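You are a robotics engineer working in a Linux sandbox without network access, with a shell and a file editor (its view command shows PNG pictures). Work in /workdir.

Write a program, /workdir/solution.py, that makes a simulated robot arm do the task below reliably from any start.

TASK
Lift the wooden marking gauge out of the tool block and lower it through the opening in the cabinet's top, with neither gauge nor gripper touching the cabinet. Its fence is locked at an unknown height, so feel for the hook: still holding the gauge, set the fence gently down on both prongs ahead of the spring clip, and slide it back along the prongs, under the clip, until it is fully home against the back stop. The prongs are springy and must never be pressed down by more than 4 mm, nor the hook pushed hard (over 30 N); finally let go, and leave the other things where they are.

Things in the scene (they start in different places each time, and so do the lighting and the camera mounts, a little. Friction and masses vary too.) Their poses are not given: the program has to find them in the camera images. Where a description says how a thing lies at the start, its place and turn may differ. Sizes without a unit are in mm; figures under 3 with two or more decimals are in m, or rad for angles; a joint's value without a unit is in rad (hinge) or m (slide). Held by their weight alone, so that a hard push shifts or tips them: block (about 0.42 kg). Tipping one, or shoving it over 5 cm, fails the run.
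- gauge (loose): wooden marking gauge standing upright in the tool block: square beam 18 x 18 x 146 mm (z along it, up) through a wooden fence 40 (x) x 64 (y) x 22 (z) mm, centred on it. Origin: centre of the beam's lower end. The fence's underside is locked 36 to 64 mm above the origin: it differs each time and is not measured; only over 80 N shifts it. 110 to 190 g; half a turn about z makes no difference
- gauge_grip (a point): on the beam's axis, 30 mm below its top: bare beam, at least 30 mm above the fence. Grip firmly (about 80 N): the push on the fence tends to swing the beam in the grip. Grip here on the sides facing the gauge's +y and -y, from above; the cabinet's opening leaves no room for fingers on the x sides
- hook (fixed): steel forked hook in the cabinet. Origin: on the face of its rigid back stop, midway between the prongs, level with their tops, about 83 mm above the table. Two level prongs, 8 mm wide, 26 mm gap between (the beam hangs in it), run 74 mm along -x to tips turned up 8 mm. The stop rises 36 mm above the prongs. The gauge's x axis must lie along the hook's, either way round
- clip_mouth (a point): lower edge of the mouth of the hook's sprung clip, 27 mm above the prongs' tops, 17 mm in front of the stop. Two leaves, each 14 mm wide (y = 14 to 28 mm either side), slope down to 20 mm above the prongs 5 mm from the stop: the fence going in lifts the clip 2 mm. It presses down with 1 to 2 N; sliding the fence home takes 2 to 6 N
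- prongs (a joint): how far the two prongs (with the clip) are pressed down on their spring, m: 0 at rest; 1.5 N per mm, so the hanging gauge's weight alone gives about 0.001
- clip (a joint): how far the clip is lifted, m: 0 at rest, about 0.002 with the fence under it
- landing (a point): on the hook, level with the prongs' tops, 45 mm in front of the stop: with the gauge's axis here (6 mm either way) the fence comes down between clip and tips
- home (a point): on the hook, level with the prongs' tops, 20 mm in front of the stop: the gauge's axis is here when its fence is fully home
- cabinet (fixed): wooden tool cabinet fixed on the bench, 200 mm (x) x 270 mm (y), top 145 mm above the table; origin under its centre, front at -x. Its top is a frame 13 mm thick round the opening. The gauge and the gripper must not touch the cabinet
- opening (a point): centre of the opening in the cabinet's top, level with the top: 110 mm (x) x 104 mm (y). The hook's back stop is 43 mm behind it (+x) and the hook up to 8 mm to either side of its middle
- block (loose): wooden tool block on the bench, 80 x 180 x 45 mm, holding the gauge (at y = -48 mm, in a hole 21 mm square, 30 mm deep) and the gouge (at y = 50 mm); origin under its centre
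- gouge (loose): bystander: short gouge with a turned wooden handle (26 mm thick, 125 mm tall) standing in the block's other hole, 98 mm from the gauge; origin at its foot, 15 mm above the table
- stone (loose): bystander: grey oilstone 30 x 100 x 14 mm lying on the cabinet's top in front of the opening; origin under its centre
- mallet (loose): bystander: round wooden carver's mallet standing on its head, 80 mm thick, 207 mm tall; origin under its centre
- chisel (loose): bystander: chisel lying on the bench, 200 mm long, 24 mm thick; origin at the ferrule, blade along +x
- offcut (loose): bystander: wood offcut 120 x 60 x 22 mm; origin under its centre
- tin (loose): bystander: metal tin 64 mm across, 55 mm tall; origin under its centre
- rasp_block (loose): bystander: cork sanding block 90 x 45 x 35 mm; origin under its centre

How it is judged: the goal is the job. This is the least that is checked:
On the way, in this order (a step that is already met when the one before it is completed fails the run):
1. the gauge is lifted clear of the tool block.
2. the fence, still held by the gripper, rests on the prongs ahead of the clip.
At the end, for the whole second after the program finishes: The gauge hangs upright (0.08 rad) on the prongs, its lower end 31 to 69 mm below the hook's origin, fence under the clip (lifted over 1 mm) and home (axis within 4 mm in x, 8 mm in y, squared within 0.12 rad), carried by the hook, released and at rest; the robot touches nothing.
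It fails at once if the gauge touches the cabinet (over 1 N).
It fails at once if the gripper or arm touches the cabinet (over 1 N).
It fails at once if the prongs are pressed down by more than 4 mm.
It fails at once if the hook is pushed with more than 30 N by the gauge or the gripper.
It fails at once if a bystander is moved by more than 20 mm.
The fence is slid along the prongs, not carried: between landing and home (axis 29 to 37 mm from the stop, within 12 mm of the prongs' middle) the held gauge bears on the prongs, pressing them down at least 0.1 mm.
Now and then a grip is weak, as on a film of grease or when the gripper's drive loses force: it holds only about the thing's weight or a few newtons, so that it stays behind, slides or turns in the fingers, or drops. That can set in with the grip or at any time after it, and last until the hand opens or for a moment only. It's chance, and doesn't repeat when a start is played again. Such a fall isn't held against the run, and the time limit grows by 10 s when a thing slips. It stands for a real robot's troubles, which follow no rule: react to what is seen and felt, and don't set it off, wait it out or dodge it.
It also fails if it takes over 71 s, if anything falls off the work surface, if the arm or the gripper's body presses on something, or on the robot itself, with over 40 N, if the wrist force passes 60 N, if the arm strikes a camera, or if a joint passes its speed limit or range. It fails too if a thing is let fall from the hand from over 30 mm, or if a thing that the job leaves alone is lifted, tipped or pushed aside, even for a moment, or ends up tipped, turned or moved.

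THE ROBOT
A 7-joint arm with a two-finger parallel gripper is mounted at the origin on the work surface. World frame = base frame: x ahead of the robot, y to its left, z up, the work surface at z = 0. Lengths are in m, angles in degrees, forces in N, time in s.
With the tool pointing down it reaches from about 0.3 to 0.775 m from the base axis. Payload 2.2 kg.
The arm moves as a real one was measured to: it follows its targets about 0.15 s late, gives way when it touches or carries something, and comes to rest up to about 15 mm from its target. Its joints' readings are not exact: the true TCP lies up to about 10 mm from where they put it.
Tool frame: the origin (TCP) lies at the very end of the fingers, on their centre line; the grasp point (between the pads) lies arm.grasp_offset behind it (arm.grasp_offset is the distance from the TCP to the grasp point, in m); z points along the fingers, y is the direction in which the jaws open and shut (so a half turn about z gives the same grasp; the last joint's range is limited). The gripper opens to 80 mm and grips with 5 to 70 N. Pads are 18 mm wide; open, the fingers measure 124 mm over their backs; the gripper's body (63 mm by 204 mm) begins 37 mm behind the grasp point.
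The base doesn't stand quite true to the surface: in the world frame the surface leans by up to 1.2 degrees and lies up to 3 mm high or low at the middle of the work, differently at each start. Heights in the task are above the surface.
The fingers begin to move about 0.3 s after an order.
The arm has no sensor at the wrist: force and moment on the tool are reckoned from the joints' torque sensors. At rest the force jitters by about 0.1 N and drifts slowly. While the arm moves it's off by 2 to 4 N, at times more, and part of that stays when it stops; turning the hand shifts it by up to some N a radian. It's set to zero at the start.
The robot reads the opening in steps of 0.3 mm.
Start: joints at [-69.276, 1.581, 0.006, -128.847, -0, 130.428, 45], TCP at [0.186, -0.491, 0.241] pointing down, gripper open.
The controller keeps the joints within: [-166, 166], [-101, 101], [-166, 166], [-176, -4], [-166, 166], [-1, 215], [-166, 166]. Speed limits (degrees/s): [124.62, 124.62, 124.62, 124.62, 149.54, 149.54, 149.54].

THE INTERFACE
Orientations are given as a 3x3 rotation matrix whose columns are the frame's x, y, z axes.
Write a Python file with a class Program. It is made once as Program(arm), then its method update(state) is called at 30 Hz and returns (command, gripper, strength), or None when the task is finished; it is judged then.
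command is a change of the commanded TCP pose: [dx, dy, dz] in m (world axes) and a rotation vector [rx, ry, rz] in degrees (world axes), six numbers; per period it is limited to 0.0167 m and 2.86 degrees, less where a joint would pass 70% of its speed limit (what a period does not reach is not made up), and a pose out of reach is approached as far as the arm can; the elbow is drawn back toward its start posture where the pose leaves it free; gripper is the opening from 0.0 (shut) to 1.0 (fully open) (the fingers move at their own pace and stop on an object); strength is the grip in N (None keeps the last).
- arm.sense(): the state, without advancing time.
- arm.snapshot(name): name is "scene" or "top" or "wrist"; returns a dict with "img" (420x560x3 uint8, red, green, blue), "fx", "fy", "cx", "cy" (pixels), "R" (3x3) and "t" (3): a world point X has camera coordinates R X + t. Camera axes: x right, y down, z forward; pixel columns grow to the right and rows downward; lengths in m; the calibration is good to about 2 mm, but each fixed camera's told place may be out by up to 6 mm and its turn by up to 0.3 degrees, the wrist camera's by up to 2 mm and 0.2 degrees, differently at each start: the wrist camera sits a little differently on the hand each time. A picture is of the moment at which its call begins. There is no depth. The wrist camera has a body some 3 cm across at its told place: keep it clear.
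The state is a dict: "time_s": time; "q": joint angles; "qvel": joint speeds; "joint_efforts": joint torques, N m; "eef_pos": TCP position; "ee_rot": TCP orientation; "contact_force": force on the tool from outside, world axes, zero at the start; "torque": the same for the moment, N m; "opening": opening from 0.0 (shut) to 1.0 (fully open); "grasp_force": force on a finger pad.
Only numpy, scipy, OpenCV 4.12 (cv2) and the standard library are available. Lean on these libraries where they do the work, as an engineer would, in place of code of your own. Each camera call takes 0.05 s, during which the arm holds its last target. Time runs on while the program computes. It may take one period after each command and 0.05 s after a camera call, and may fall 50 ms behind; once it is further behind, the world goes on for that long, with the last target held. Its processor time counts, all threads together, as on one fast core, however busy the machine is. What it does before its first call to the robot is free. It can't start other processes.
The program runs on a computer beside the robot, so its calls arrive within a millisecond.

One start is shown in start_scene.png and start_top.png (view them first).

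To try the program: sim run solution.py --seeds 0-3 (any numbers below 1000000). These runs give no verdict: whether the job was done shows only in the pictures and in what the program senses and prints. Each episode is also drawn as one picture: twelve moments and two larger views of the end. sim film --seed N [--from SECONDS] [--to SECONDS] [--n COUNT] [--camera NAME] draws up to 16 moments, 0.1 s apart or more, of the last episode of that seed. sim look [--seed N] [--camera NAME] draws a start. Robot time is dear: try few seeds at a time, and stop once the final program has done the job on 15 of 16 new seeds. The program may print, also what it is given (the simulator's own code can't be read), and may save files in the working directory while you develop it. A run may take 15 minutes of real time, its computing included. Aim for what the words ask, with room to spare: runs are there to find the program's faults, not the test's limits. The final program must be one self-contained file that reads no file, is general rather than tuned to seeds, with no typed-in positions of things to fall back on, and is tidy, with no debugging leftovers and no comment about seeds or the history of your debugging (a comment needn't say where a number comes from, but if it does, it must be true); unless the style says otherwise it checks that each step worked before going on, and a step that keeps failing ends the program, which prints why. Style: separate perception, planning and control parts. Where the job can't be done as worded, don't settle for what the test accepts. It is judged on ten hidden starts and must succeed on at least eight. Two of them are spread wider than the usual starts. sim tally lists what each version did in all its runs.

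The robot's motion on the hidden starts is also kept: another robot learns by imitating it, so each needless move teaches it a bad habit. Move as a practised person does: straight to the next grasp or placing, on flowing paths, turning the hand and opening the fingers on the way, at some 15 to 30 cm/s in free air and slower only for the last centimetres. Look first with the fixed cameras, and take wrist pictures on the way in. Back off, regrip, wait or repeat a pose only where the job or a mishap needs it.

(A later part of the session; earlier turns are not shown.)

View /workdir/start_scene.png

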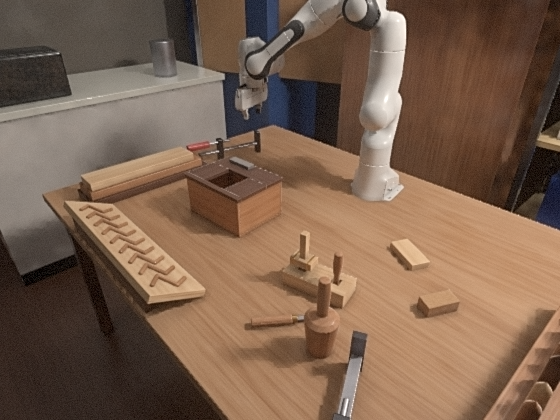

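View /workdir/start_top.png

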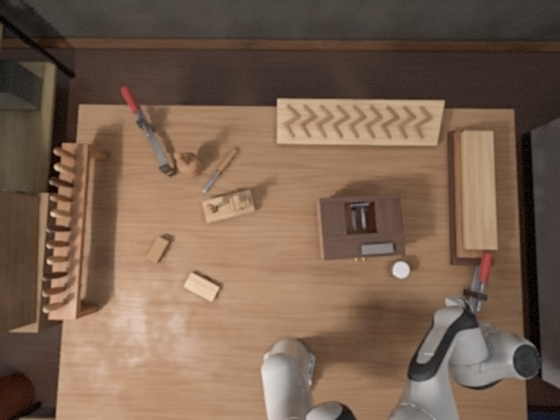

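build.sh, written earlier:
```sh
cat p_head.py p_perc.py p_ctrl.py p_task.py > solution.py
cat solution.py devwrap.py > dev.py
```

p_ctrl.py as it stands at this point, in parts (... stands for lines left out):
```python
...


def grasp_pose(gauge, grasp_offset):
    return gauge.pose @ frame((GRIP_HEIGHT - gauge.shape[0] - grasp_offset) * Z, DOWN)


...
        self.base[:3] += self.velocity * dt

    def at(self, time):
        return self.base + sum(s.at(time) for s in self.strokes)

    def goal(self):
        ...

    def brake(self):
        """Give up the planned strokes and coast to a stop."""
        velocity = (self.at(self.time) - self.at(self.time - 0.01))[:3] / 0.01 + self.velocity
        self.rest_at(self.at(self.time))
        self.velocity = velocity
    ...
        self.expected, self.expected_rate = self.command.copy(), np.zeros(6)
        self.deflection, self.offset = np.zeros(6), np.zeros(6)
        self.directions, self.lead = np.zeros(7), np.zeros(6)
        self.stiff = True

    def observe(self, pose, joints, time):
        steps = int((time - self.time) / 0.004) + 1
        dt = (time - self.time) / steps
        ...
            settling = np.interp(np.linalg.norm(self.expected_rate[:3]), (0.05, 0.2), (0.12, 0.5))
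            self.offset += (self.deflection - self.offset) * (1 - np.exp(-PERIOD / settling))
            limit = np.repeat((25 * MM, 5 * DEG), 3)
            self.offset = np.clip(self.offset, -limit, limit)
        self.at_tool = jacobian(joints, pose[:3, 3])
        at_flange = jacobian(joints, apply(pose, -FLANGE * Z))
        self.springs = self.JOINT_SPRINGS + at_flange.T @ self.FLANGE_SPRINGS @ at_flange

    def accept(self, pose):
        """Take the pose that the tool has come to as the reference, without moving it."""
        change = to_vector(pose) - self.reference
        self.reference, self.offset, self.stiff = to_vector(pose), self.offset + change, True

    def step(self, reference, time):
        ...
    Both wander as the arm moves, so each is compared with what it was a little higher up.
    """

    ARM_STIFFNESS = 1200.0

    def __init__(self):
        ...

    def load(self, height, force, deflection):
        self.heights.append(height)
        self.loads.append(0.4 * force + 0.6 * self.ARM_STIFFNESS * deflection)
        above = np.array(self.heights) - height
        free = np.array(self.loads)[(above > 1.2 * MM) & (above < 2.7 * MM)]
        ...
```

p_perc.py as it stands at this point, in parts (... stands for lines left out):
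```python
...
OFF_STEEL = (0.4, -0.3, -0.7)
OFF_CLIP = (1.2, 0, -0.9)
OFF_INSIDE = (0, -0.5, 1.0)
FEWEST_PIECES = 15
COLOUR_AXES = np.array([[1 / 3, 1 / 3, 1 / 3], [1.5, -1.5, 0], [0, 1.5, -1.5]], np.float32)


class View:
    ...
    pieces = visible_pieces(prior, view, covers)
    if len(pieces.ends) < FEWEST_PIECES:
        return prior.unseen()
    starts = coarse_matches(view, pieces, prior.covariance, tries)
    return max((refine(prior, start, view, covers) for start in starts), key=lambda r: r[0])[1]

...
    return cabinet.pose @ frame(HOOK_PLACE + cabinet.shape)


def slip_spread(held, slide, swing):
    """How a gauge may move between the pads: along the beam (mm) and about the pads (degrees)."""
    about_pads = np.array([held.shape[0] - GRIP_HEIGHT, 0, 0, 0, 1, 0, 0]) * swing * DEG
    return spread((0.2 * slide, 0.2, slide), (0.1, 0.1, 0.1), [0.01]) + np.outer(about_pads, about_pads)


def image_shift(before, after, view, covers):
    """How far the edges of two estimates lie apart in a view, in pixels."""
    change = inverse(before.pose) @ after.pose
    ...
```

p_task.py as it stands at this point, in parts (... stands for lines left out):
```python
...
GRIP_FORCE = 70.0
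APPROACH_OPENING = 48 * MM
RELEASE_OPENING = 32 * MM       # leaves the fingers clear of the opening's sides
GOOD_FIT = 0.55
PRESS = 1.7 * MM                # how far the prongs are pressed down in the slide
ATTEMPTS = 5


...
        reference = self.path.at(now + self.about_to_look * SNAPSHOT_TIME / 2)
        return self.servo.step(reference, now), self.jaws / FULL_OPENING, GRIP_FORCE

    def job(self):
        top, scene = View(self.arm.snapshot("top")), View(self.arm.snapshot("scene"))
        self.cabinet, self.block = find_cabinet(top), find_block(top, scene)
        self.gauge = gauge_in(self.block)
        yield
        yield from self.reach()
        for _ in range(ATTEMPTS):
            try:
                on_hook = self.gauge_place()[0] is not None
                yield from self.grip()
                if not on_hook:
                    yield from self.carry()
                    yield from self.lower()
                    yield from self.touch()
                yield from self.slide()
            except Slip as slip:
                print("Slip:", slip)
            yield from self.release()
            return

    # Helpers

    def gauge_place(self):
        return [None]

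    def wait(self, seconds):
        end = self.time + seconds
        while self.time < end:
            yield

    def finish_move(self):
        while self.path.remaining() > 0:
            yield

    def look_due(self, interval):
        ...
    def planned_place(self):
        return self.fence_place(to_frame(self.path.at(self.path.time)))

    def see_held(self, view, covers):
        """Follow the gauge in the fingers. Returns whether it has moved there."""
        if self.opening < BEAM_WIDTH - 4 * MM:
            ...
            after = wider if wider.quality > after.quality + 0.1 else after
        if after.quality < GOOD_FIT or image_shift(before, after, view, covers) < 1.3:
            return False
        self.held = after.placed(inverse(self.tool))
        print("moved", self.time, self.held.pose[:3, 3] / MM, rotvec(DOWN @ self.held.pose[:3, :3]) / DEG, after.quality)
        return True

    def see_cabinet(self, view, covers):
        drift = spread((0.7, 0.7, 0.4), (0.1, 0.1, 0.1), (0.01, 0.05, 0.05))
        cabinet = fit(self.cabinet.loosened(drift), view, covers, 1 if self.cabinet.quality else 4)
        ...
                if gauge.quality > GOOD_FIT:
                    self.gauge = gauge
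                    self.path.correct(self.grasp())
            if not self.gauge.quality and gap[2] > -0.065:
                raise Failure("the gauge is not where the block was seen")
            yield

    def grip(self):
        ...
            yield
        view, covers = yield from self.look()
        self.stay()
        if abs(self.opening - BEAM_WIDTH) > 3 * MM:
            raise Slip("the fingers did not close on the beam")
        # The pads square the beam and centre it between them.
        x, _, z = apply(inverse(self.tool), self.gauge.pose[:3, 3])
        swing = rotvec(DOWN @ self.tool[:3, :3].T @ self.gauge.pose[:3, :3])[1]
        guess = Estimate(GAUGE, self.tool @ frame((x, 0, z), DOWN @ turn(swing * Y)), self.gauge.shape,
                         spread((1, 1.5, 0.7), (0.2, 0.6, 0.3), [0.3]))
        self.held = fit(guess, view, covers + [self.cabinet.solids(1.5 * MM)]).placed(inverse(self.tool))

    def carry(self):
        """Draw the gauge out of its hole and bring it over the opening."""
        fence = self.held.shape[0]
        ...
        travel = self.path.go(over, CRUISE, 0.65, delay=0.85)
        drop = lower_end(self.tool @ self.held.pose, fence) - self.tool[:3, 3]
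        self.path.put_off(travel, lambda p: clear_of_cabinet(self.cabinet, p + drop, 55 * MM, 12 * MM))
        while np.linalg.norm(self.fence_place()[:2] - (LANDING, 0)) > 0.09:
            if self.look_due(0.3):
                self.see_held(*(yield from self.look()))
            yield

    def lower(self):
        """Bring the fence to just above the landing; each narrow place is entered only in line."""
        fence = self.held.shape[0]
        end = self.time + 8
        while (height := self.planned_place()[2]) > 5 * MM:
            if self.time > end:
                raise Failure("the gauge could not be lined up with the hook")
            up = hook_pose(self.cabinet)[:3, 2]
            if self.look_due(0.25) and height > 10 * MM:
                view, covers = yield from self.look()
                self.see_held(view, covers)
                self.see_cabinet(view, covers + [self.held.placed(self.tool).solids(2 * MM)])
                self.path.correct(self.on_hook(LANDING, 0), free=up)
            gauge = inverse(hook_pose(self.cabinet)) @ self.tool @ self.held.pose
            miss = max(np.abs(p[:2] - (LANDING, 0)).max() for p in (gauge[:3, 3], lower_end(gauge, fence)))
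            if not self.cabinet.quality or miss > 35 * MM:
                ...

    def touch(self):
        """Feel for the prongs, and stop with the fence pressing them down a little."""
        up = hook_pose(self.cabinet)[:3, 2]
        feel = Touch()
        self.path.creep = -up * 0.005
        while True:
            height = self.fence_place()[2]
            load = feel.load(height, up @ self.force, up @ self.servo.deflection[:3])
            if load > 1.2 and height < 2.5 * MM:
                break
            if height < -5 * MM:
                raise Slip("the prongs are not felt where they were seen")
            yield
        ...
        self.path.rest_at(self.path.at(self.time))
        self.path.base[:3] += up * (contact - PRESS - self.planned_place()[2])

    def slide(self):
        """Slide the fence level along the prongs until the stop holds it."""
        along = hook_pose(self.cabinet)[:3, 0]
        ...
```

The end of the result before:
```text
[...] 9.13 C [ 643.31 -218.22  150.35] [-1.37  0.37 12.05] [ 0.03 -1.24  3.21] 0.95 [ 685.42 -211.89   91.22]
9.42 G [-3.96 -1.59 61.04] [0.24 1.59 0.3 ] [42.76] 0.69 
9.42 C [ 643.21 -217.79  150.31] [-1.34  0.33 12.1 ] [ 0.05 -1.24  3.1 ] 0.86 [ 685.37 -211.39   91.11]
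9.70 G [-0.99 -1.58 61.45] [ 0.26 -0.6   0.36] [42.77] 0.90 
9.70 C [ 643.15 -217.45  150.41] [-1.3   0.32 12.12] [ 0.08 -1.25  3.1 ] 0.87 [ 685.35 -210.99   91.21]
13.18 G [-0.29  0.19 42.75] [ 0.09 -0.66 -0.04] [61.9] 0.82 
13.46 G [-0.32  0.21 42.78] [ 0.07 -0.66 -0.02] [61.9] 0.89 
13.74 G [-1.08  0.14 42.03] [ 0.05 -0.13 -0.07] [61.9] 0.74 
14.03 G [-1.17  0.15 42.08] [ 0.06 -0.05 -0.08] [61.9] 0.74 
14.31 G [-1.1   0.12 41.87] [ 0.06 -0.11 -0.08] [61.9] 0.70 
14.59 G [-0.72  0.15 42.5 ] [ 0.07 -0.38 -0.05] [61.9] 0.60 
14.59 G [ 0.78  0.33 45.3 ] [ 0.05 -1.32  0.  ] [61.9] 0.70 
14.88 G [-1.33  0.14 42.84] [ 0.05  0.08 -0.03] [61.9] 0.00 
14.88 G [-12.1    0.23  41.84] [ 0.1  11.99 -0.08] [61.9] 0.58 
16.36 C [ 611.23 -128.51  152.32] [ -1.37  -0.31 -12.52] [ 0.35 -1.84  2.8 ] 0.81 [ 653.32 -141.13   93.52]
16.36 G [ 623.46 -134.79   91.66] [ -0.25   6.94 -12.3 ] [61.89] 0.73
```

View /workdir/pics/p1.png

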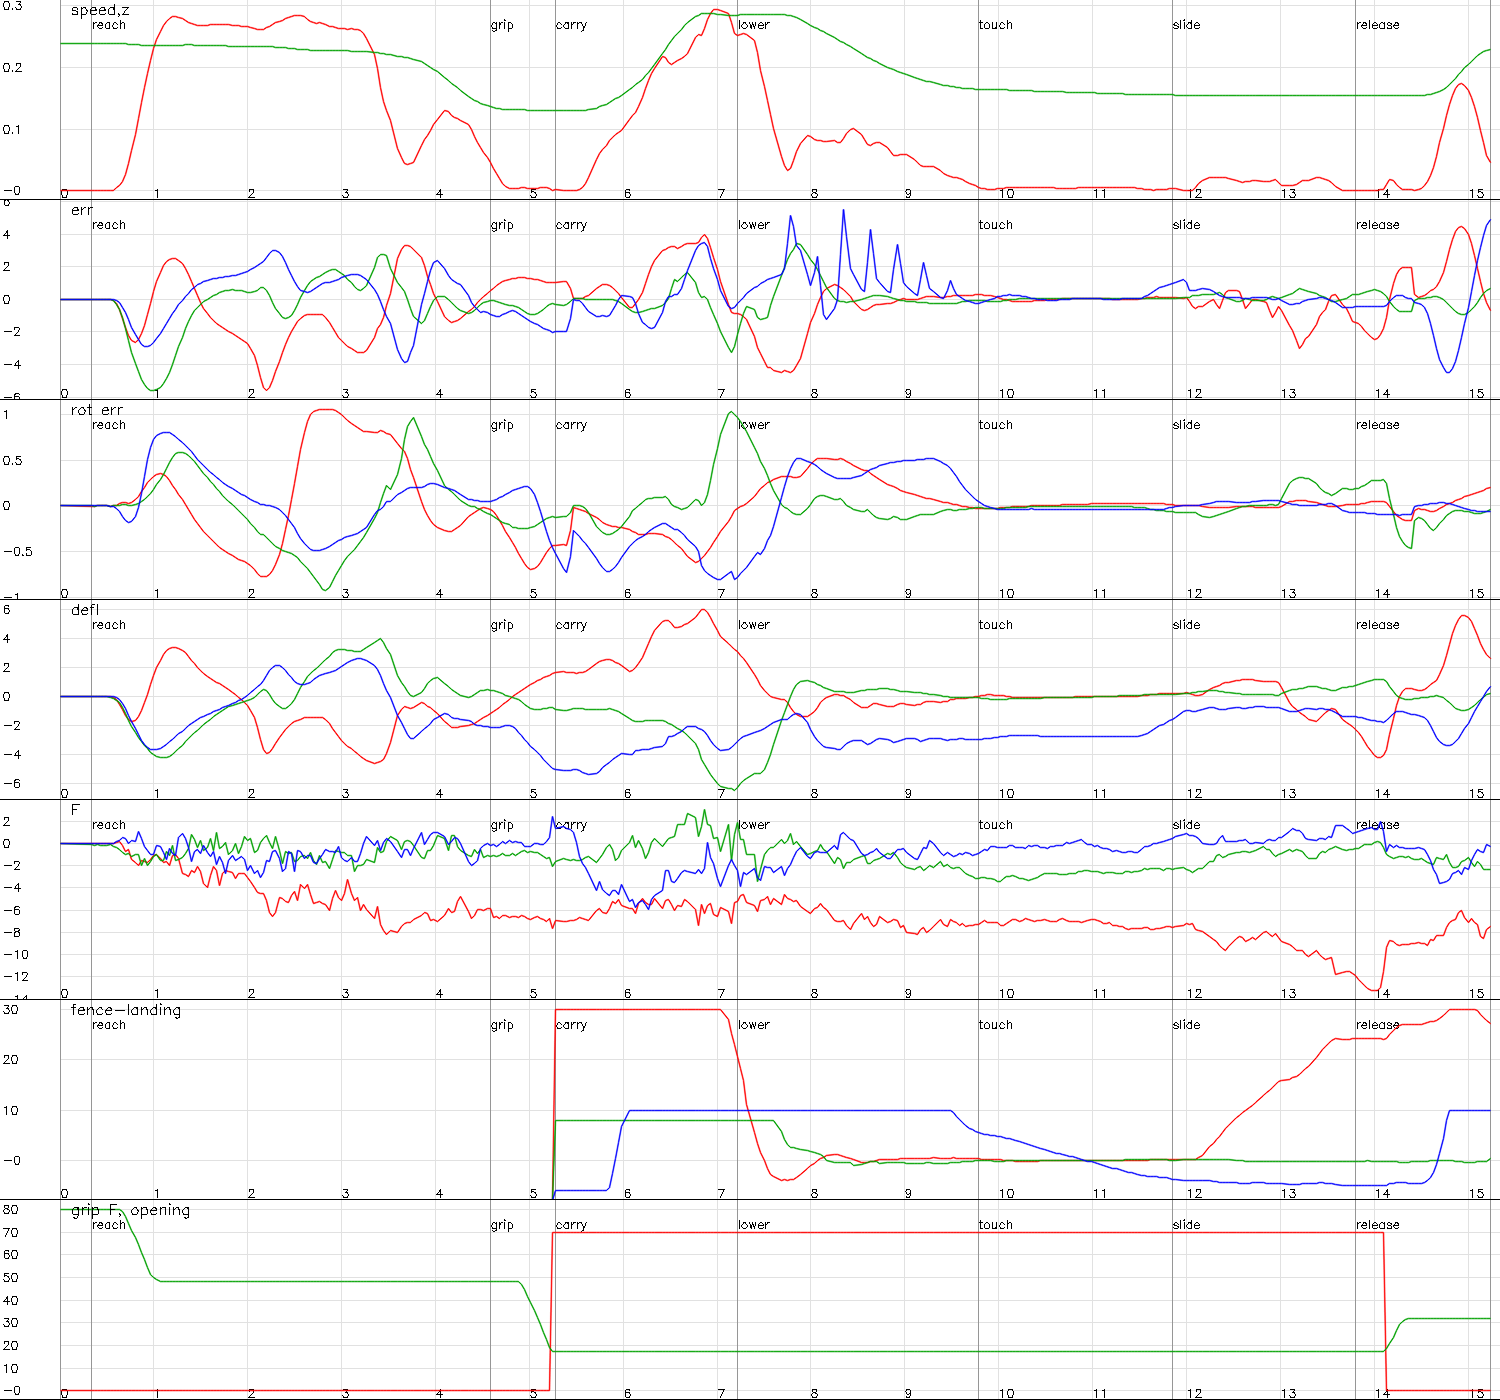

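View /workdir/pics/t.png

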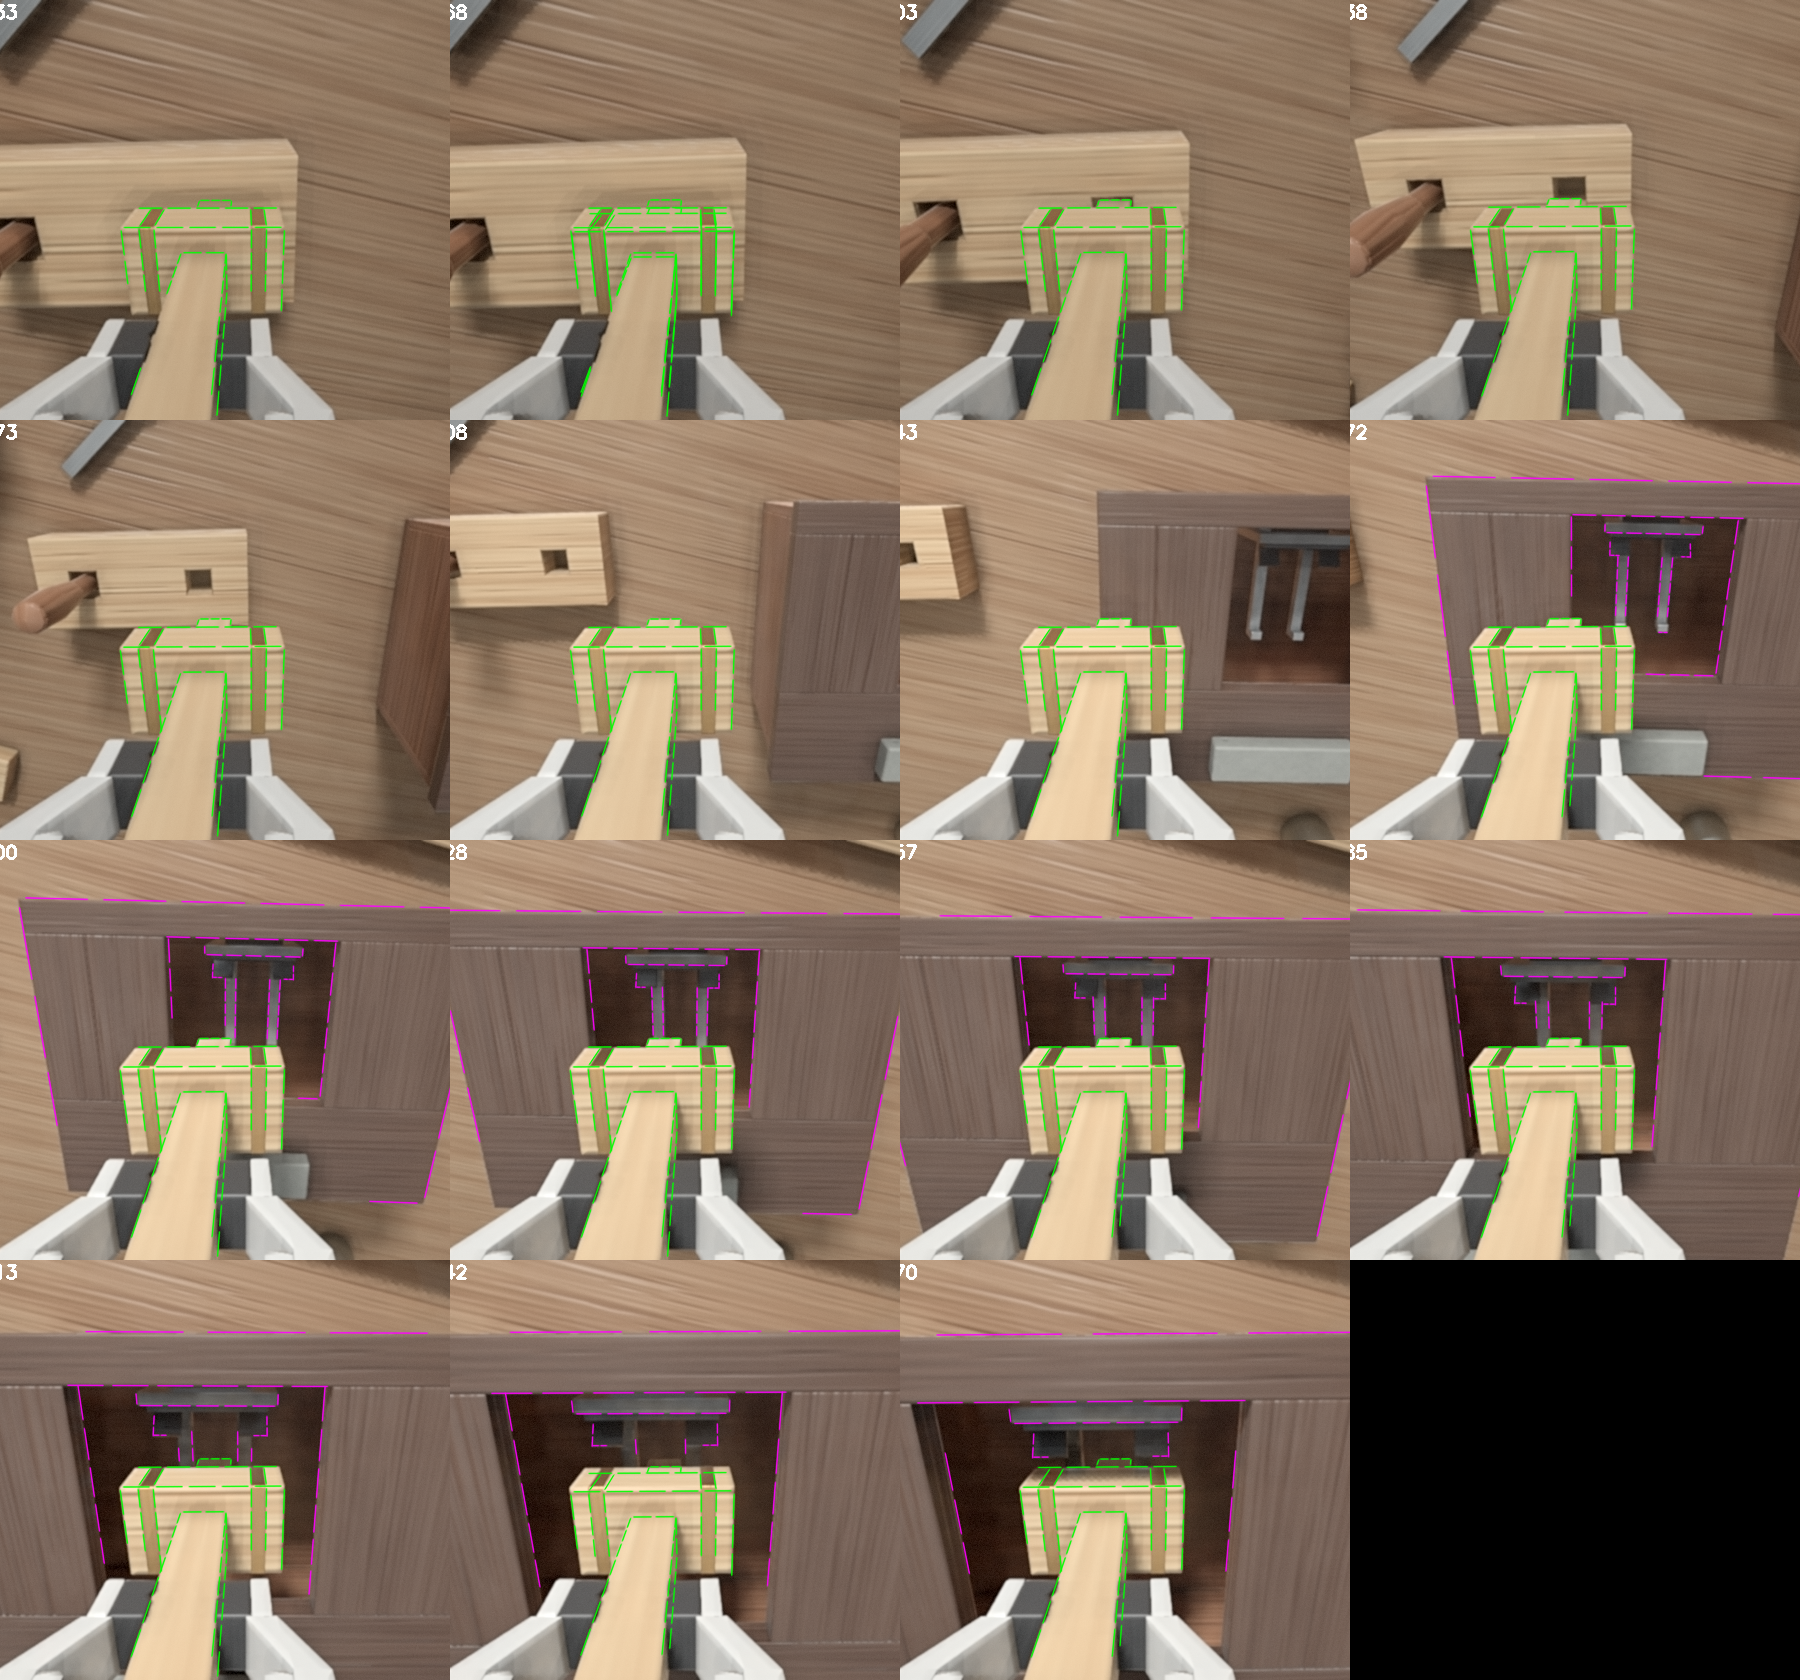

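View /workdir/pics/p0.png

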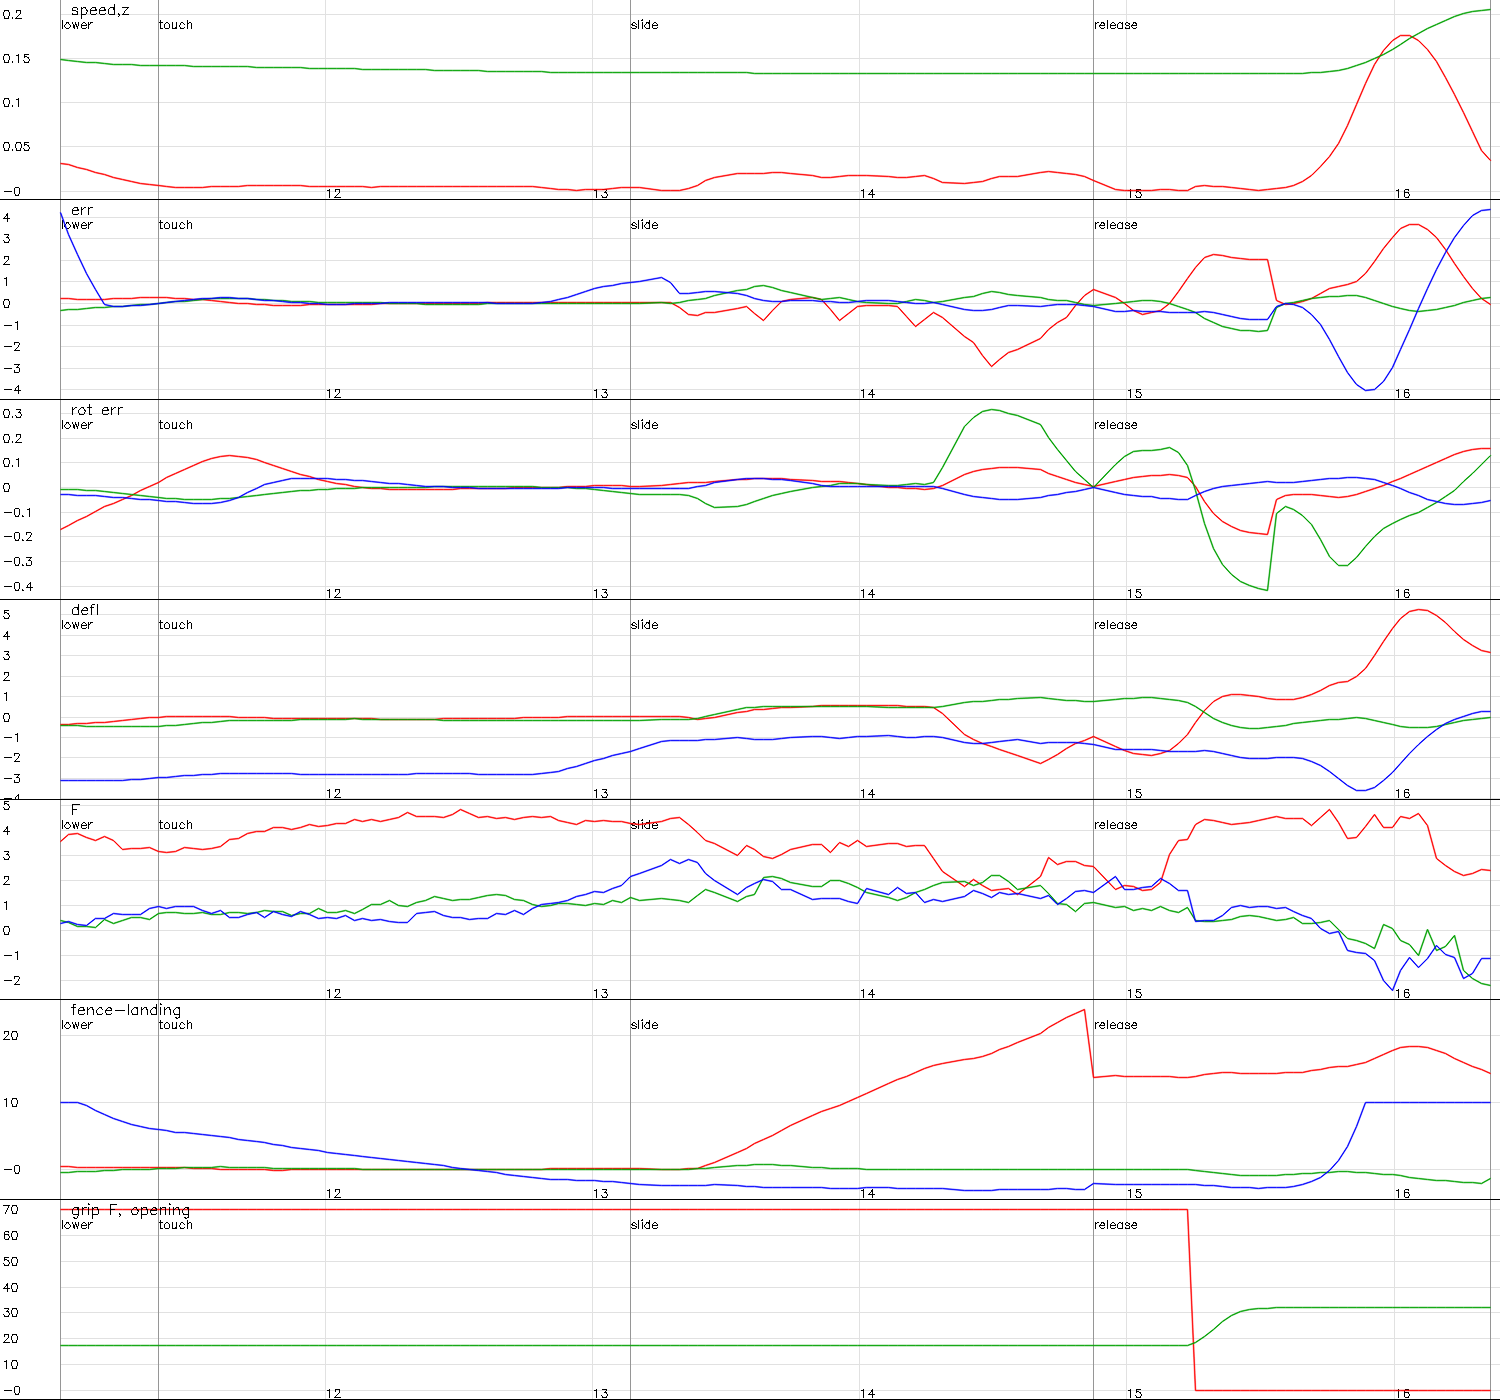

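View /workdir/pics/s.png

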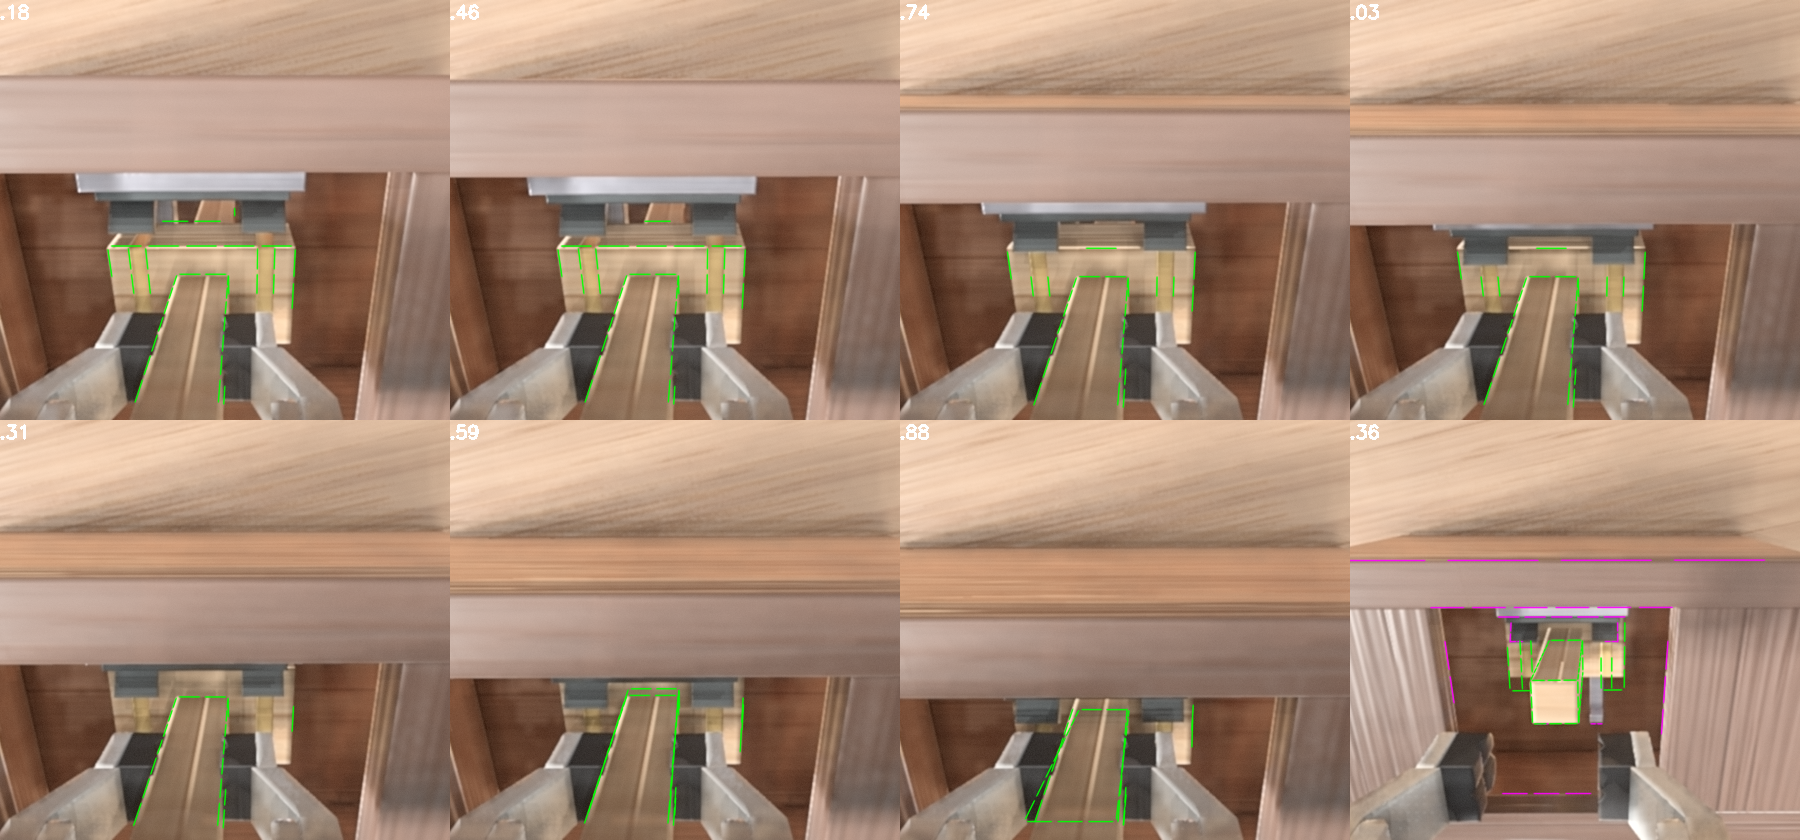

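```bash
cd /workdir; python3 - <<'E'
s=open('p_ctrl.py').read()
s=s.replace("return self.base + sum(s.at(time) for s in self.strokes)","crept = np.r_[self.velocity * (time - self.time), 0, 0, 0]\n        return self.base + crept + sum(s.at(time) for s in self.strokes)")
s=s.replace("[:3] / 0.01 + self.velocity","[:3] / 0.01")
s=s.replace("        self.stiff = True\n\n","        self.stiff = True           # whether deflection is made up for\n        self.most_push = np.inf     # upward deflection beyond which the arm gives way\n\n")
s=s.replace("""-limit, limit)
        self.at_tool""","""-limit, limit)
            self.offset[2] = min(self.offset[2], self.most_push)
        self.at_tool""")
s=s.replace("""self.reference, self.offset, self.stiff = to_vector(pose), self.offset + change, True""","""self.reference, self.offset = to_vector(pose), self.offset + change
        self.stiff, self.most_push = True, np.inf""")
s=s.replace("0.4 * force + 0.6 *","0.3 * force + 0.7 *").replace("ARM_STIFFNESS = 1200.0","ARM_STIFFNESS = 1300.0")
s=s.replace("(GRIP_HEIGHT - gauge.shape[0] - grasp_offset)","(GRIP_HEIGHT + SAG - gauge.shape[0] - grasp_offset)").replace("NEAREST = ","SAG = 1 * MM                            # a descent ends about this much low\nNEAREST = ")
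open('p_ctrl.py','w').write(s)
s=open('p_perc.py').read()
s=s.replace("starts = coarse_matches(view, pieces, prior.covariance, tries)","starts = [np.zeros(len(prior.covariance))]\n    if tries:\n        starts += coarse_matches(view, pieces, prior.covariance, tries)")
s=s.replace('''def slip_spread(''','''def gauge_on(cabinet, fence, along, lean):
    """Where a gauge is expected that rests on the prongs near `along`, leaning by up to about `lean` degrees."""
    pose = hook_pose(cabinet) @ frame((along, 0, -1 * MM))
    return Estimate(GAUGE, facing_out(pose), [fence], spread((7, 2, 1.5), (0.5, lean, 2), [0.3]))


def slip_spread(''')
a=s.index('def image_shift')
s=s[:a]+'''def find_slip(held, view, covers, likely=()):
    """The gauge's new pose if the view clearly shows that it has moved in the fingers, else None."""
    pieces = visible_pieces(held, view, covers)
    if len(pieces.ends) < 2 * FEWEST_PIECES:
        return None
    best = fit(held.loosened(slip_spread(held, 1.5, 1)), view, covers, 0)
    if best.quality < SURE_FIT:
        others = [fit(guess, view, covers) for guess in (held.loosened(slip_spread(held, 8, 5)), *likely)]
        other = max(others, key=lambda e: e.quality)
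        best = other if other.quality > best.quality + 0.15 else best
    change = inverse(held.pose) @ best.pose
    change = np.r_[change[:3, 3], rotvec(change[:3, :3]), best.shape - held.shape]
    shift = np.sqrt(np.mean((pieces.jacobian @ change) ** 2))
    return best if best.quality > GOOD_FIT and shift > 1.8 else None


'''
s=s.replace("FEWEST_PIECES = 15\n","FEWEST_PIECES = 15\nGOOD_FIT, SURE_FIT = 0.55, 0.72\n")
open('p_perc.py','w').write(s)
s=open('p_task.py').read()
s=s.replace("GOOD_FIT = 0.55\n","")
a=s.index("    def job(self)"); b=s.index("    def wait(")
s=s[:a]+'''    def job(self):
        top, scene = View(self.arm.snapshot("top")), View(self.arm.snapshot("scene"))
        self.cabinet, self.block = find_cabinet(top), find_block(top, scene)
        self.gauge = gauge_in(self.block)
        yield
        yield from self.reach()
        in_block = True
        for _ in range(ATTEMPTS):
            try:
                yield from self.grip()
                if in_block:
                    yield from self.carry()
                    in_block = False
                    yield from self.lower()
                    yield from self.touch()
                else:
                    yield from self.reseat()
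                yield from self.slide()
            except Slip as slip:
                print(f"At {self.time:.1f} s {slip}.")
            if in_block:
                yield from self.return_to_block()
                continue
            yield from self.release()
            if self.is_home():
                return
            self.path.go(self.grasp(), 0.1, 0.6)
            yield from self.finish_move(0.1)
        raise Failure(f"the gauge is not home after {ATTEMPTS} grips")

    # Helpers

'''+s[b:]
s=s.replace('''    def finish_move(self):
        while self.path.remaining() > 0:''','''    def finish_move(self, early=0.0):
        while self.path.remaining() > early:''')
a=s.index("    def see_held("); b=s.index("    def see_cabinet(")
s=s[:a]+'''    def check_fingers(self):
        if abs(self.opening - BEAM_WIDTH) > 4 * MM:
            raise Slip("the beam is not between the fingers")

    def see_held(self, view, covers, likely=()):
        """Follow the gauge in the fingers. Returns whether it has moved there."""
        moved = find_slip(self.held.placed(self.tool), view, covers + [self.cabinet.solids(1.5 * MM)], likely)
        if moved:
            self.held = moved.placed(inverse(self.tool))
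            print("moved", self.time, self.held.pose[:3, 3] / MM, rotvec(DOWN @ self.held.pose[:3, :3]) / DEG, moved.quality)
        return moved is not None

'''+s[b:]
s=s.replace('''            if not self.gauge.quality and gap[2] > -0.065:
                raise Failure("the gauge is not where the block was seen")
''','''            if not self.gauge.quality and gap[2] > -0.075:
                self.path.brake()
                raise Failure("the gauge is not where the block was seen")
''')
s=s.replace('''        if abs(self.opening - BEAM_WIDTH) > 3 * MM:
            raise Slip("the fingers did not close on the beam")
''','')
s=s.replace('''.placed(inverse(self.tool))

    def carry''','''.placed(inverse(self.tool))
        self.check_fingers()

    def carry''')
a=s.index("        while np.linalg.norm(self.fence_place()[:2] - (LANDING, 0)) > 0.09"); b=s.index("    def lower(")
s=s[:a]+'''        start = self.tool[2, 3]
        while np.linalg.norm(self.fence_place()[:2] - (LANDING, 0)) > 0.09 or self.time < travel.start:
            self.check_fingers()
            risen = self.tool[2, 3] - start
            if risen > 3 * MM and self.look_due(0.3):
                view, covers = yield from self.look()
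                if self.see_held(view, covers, [self.gauge.loosened(slip_spread(self.gauge, 3, 1))]):
                    lifted = (self.tool @ self.held.pose)[2, 3] - self.gauge.pose[2, 3]
                    if lifted < min(0.6 * risen, 15 * MM):
                        raise Slip("the gauge stayed behind in the block")
                    self.path.correct(self.on_hook(LANDING, height))
            yield

    def return_to_block(self):
        """After a slip on the way out: open the hand and go for the gauge in its hole again."""
        self.jaws = APPROACH_OPENING
        self.path.brake()
        yield from self.wait(0.4)
        if np.linalg.norm(self.path.goal()[:3] - self.grasp()[:3, 3]) > 70 * MM:
            self.path.go(self.grasp(max(self.tool[2, 3] - self.grasp()[2, 3], 70 * MM)), CRUISE, 0.5)
            yield from self.finish_move()
        view, covers = yield from self.look()
        gauge = fit(self.gauge.loosened(spread((3, 3, 1), (2, 2, 3), [0.1])), view, covers)
        if gauge.quality < GOOD_FIT:
            raise Failure("the gauge has fallen and is not in the block")
        self.gauge = gauge
        self.path.go(self.grasp(), 0.1, 0.5)
        yield from self.finish_move(0.1)

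'''+s[b:]
s=s.replace('''                raise Failure("the gauge could not be lined up with the hook")
''','''                raise Failure("the gauge could not be lined up with the hook")
            self.check_fingers()
''')
s=s.replace('''        up = hook_pose(self.cabinet)[:3, 2]
        feel = Touch()
''','''        up = hook_pose(self.cabinet)[:3, 2]
        if self.planned_place()[2] < 2 * MM:
            self.path.rest_at(self.path.at(self.time))
            self.path.go(self.on_hook(LANDING, 6 * MM), 0.05, 0.2)
            yield from self.wait(self.path.remaining() + 0.2)
        feel = Touch()
''')
s=s.replace("if load > 1.2 and height < 2.5 * MM:","if load > (1.2 if height < 2.5 * MM else 2.2):").replace("height < -5 * MM","height < -7 * MM")
a=s.index("    def slide(")
s=s[:a]+'''    def reseat(self):
        """After a new grip on the hook: press on the prongs again, or land afresh if it sits askew."""
        gauge = inverse(hook_pose(self.cabinet)) @ self.tool @ self.held.pose
        if gauge[0, 3] < LANDING + 10 * MM and (gauge[2, 3] > 2.5 * MM or gauge[2, 2] < np.cos(3 * DEG)):
            self.path.add(np.r_[15 * MM * Z, 0, 0, 0], 0.05, 0.3)
            self.path.go(self.on_hook(LANDING, gauge[2, 3] + 15 * MM), 0.05, 0.3, delay=0.3)
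            yield from self.finish_move()
            yield from self.lower()
            yield from self.touch()
        else:
            level = self.on_hook(gauge[0, 3], gauge[2, 3] - (PRESS - OWN_PRESS))
            self.path.go(level, 0.02, 0.15)
            yield from self.finish_move()

    def slide(self):
        """Slide the fence level along the prongs until the stop holds it."""
        along = hook_pose(self.cabinet)[:3, 0]
        unloaded, start, trail = along @ self.force, self.fence_place()[0], deque()
        while True:
            self.check_fingers()
            if self.look_due(0.2):
                if self.see_held(*(yield from self.look())):
                    raise Slip("the gauge turned in the fingers")
            x = self.fence_place()[0]
            trail.append((self.time, x))
            while trail[0][0] < self.time - 0.25:
                trail.popleft()
            if x > HOME - 3 * MM and x - trail[0][1] < 0.5 * MM and self.planned_place()[0] > x + 2 * MM:
                return
            # Once under way the arm presses no harder, so that a tilting fence cannot crush the prongs.
            if x > start + 4 * MM and self.servo.most_push == np.inf:
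                self.servo.most_push = self.servo.offset[2] + 0.4 * MM
            if self.servo.deflection[2] > self.servo.most_push + 1 * MM:
                raise Slip("the fence bore down too hard")
            if unloaded - along @ self.force > 14 or x > HOME + 4 * MM:
                raise Slip("the fence did not come to rest at the stop")
            self.path.steer(along, HOME - 2 * MM - self.planned_place()[0], 0.018, 0.008)
            yield

    def release(self):
        """Ease off, open, rise clear of the beam and see where the gauge hangs."""
        self.jaws, self.servo.stiff = RELEASE_OPENING, False
        self.path.rest_at(self.path.at(self.time))
        hook = hook_pose(self.cabinet)
        self.path.add(np.r_[hook[:3, :3] @ (-3 * MM, 0, 0.7 * MM), 0, 0, 0], 0.03, 0.12)
        end = self.time + 1.5
        while self.opening < RELEASE_OPENING - 5 * MM:
            if self.time > end:
                raise Failure("the hand does not open")
            yield
        along, _, height = self.fence_place()
        self.stay()
        self.path.add(np.r_[hook[:3, 2] * max(70 * MM - height, 10 * MM), 0, 0, 0], 0.15, 0.45)
        yield from self.finish_move()
        for _ in range(3):
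            view, covers = yield from self.look()
            guesses = [gauge_on(self.cabinet, self.held.shape[0], x, lean)
                       for x, lean in ((np.clip(along, LANDING, HOME), 0.7), ((LANDING + HOME) / 2, 0.7), (LANDING, 5))]
            self.see_cabinet(view, covers + [guesses[0].solids(3 * MM)])
            fits = []
            for guess in guesses:
                fits.append(fit(guess, view, covers + [self.cabinet.solids(1 * MM)]))
                if fits[-1].quality > SURE_FIT:
                    break
            self.gauge = max(fits, key=lambda e: e.quality)
            if self.gauge.quality > GOOD_FIT:
                return
            yield from self.wait(0.3)
        raise Failure("the gauge has fallen and is not on the hook")

    def is_home(self):
        gauge = inverse(hook_pose(self.cabinet)) @ self.gauge.pose
        print('final', gauge[:3, 3] / MM, rotvec(gauge[:3, :3]) / DEG, self.gauge.quality, self.cabinet.quality)
        return gauge[0, 3] > HOME - 2.2 * MM and gauge[2, 2] > np.cos(3.5 * DEG)
'''
s=s.replace("ATTEMPTS = 5","OWN_PRESS = 1.0 * MM            # ... and by the gauge's own weight\nATTEMPTS = 5")
open('p_task.py','w').write(s)
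E
sh build.sh; sim run dev.py --seeds 4-11
```

```text
seed 4: ran (17.83 s, 0.18 s of it while the program computed)
  peaks (forces smoothed over 0.04 s; joint_speed as a share of its limit): {'wrist_N': 4.6, 'joint_speed': 0.43}
  printed:
    contact -1.1745703661015763
    final [-19.52  -0.23  -0.09] [0.44 0.67 0.5 ] 0.8333333333333334 0.8285714285714286
    log 9210
seed 5: ran (16.45 s, 0.23 s of it while the program computed)
  peaks (forces smoothed over 0.04 s; joint_speed as a share of its limit): {'wrist_N': 4.43, 'joint_speed': 0.26}
  printed:
    contact -0.22861382309252914
    final [-19.49  -0.22  -0.5 ] [ 0.59 -0.2   2.05] 0.7592592592592593 0.8421052631578947
    log 1704
seed 6: ran (17.54 s, 0.17 s of it while the program computed)
  peaks (forces smoothed over 0.04 s; joint_speed as a share of its limit): {'wrist_N': 4.77, 'joint_speed': 0.26}
  printed:
    contact -1.4268725692317488
    final [-19.71  -0.27  -0.23] [-0.06  0.15  0.55] 0.7962962962962963 0.8409090909090909
    log 7703
seed 7: ran (16.47 s, 0.19 s of it while the program computed)
  peaks (forces smoothed over 0.04 s; joint_speed as a share of its limit): {'wrist_N': 4.16, 'joint_speed': 0.26}
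  printed:
    contact -0.46674473434647756
    final [-19.75  -0.15   0.2 ] [0.74 1.2  0.18] 0.9444444444444444 0.8536585365853658
    log 0637
seed 8: ran (16.47 s, 0.18 s of it while the program computed)
  peaks (forces smoothed over 0.04 s; joint_speed as a share of its limit): {'wrist_N': 4.71, 'joint_speed': 0.4}
  printed:
    contact -1.7481763568130921
    final [-19.42  -0.55   0.27] [0.19 0.74 1.16] 0.8703703703703703 0.825
    log 1517
seed 9: ran (16.89 s, 0.19 s of it while the program computed)
  peaks (forces smoothed over 0.04 s; joint_speed as a share of its limit): {'wrist_N': 4.51, 'joint_speed': 0.4}
  printed:
    contact -1.5402907635716079
    final [-20.01  -1.47   0.25] [ 0.43  0.34 -0.01] 0.8888888888888888 0.75
    log 7327
seed 10: ran (16.99 s, 0.24 s of it while the program computed)
  peaks (forces smoothed over 0.04 s; joint_speed as a share of its limit): {'wrist_N': 4.35, 'joint_speed': 0.27}
  printed:
    contact -0.9276542183585108
    final [-19.39  -0.52   0.43] [0.42 0.72 0.52] 0.8333333333333334 0.8611111111111112
    log 1414
seed 11: ran (18.09 s, 0.17 s of it while the program computed)
  peaks (forces smoothed over 0.04 s; joint_speed as a share of its limit): {'wrist_N': 3.97, 'joint_speed': 0.26}
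  printed:
    contact -0.9846969950617567
    final [-19.12  -0.63   0.99] [-0.22 -0.04  0.55] 0.7777777777777778 0.85
    log 9377
seed 4 drawn, picture: /workdir/pics/film_27_4.png
seed 5 drawn, picture: /workdir/pics/film_27_5.png
seed 6 drawn, picture: /workdir/pics/film_27_6.png
seed 7 drawn, picture: /workdir/pics/film_27_7.png
seed 8 drawn, picture: /workdir/pics/film_27_8.png
seed 9 drawn, picture: /workdir/pics/film_27_9.png
seed 10 drawn, picture: /workdir/pics/film_27_10.png
seed 11 drawn, picture: /workdir/pics/film_27_11.png
8 run
```

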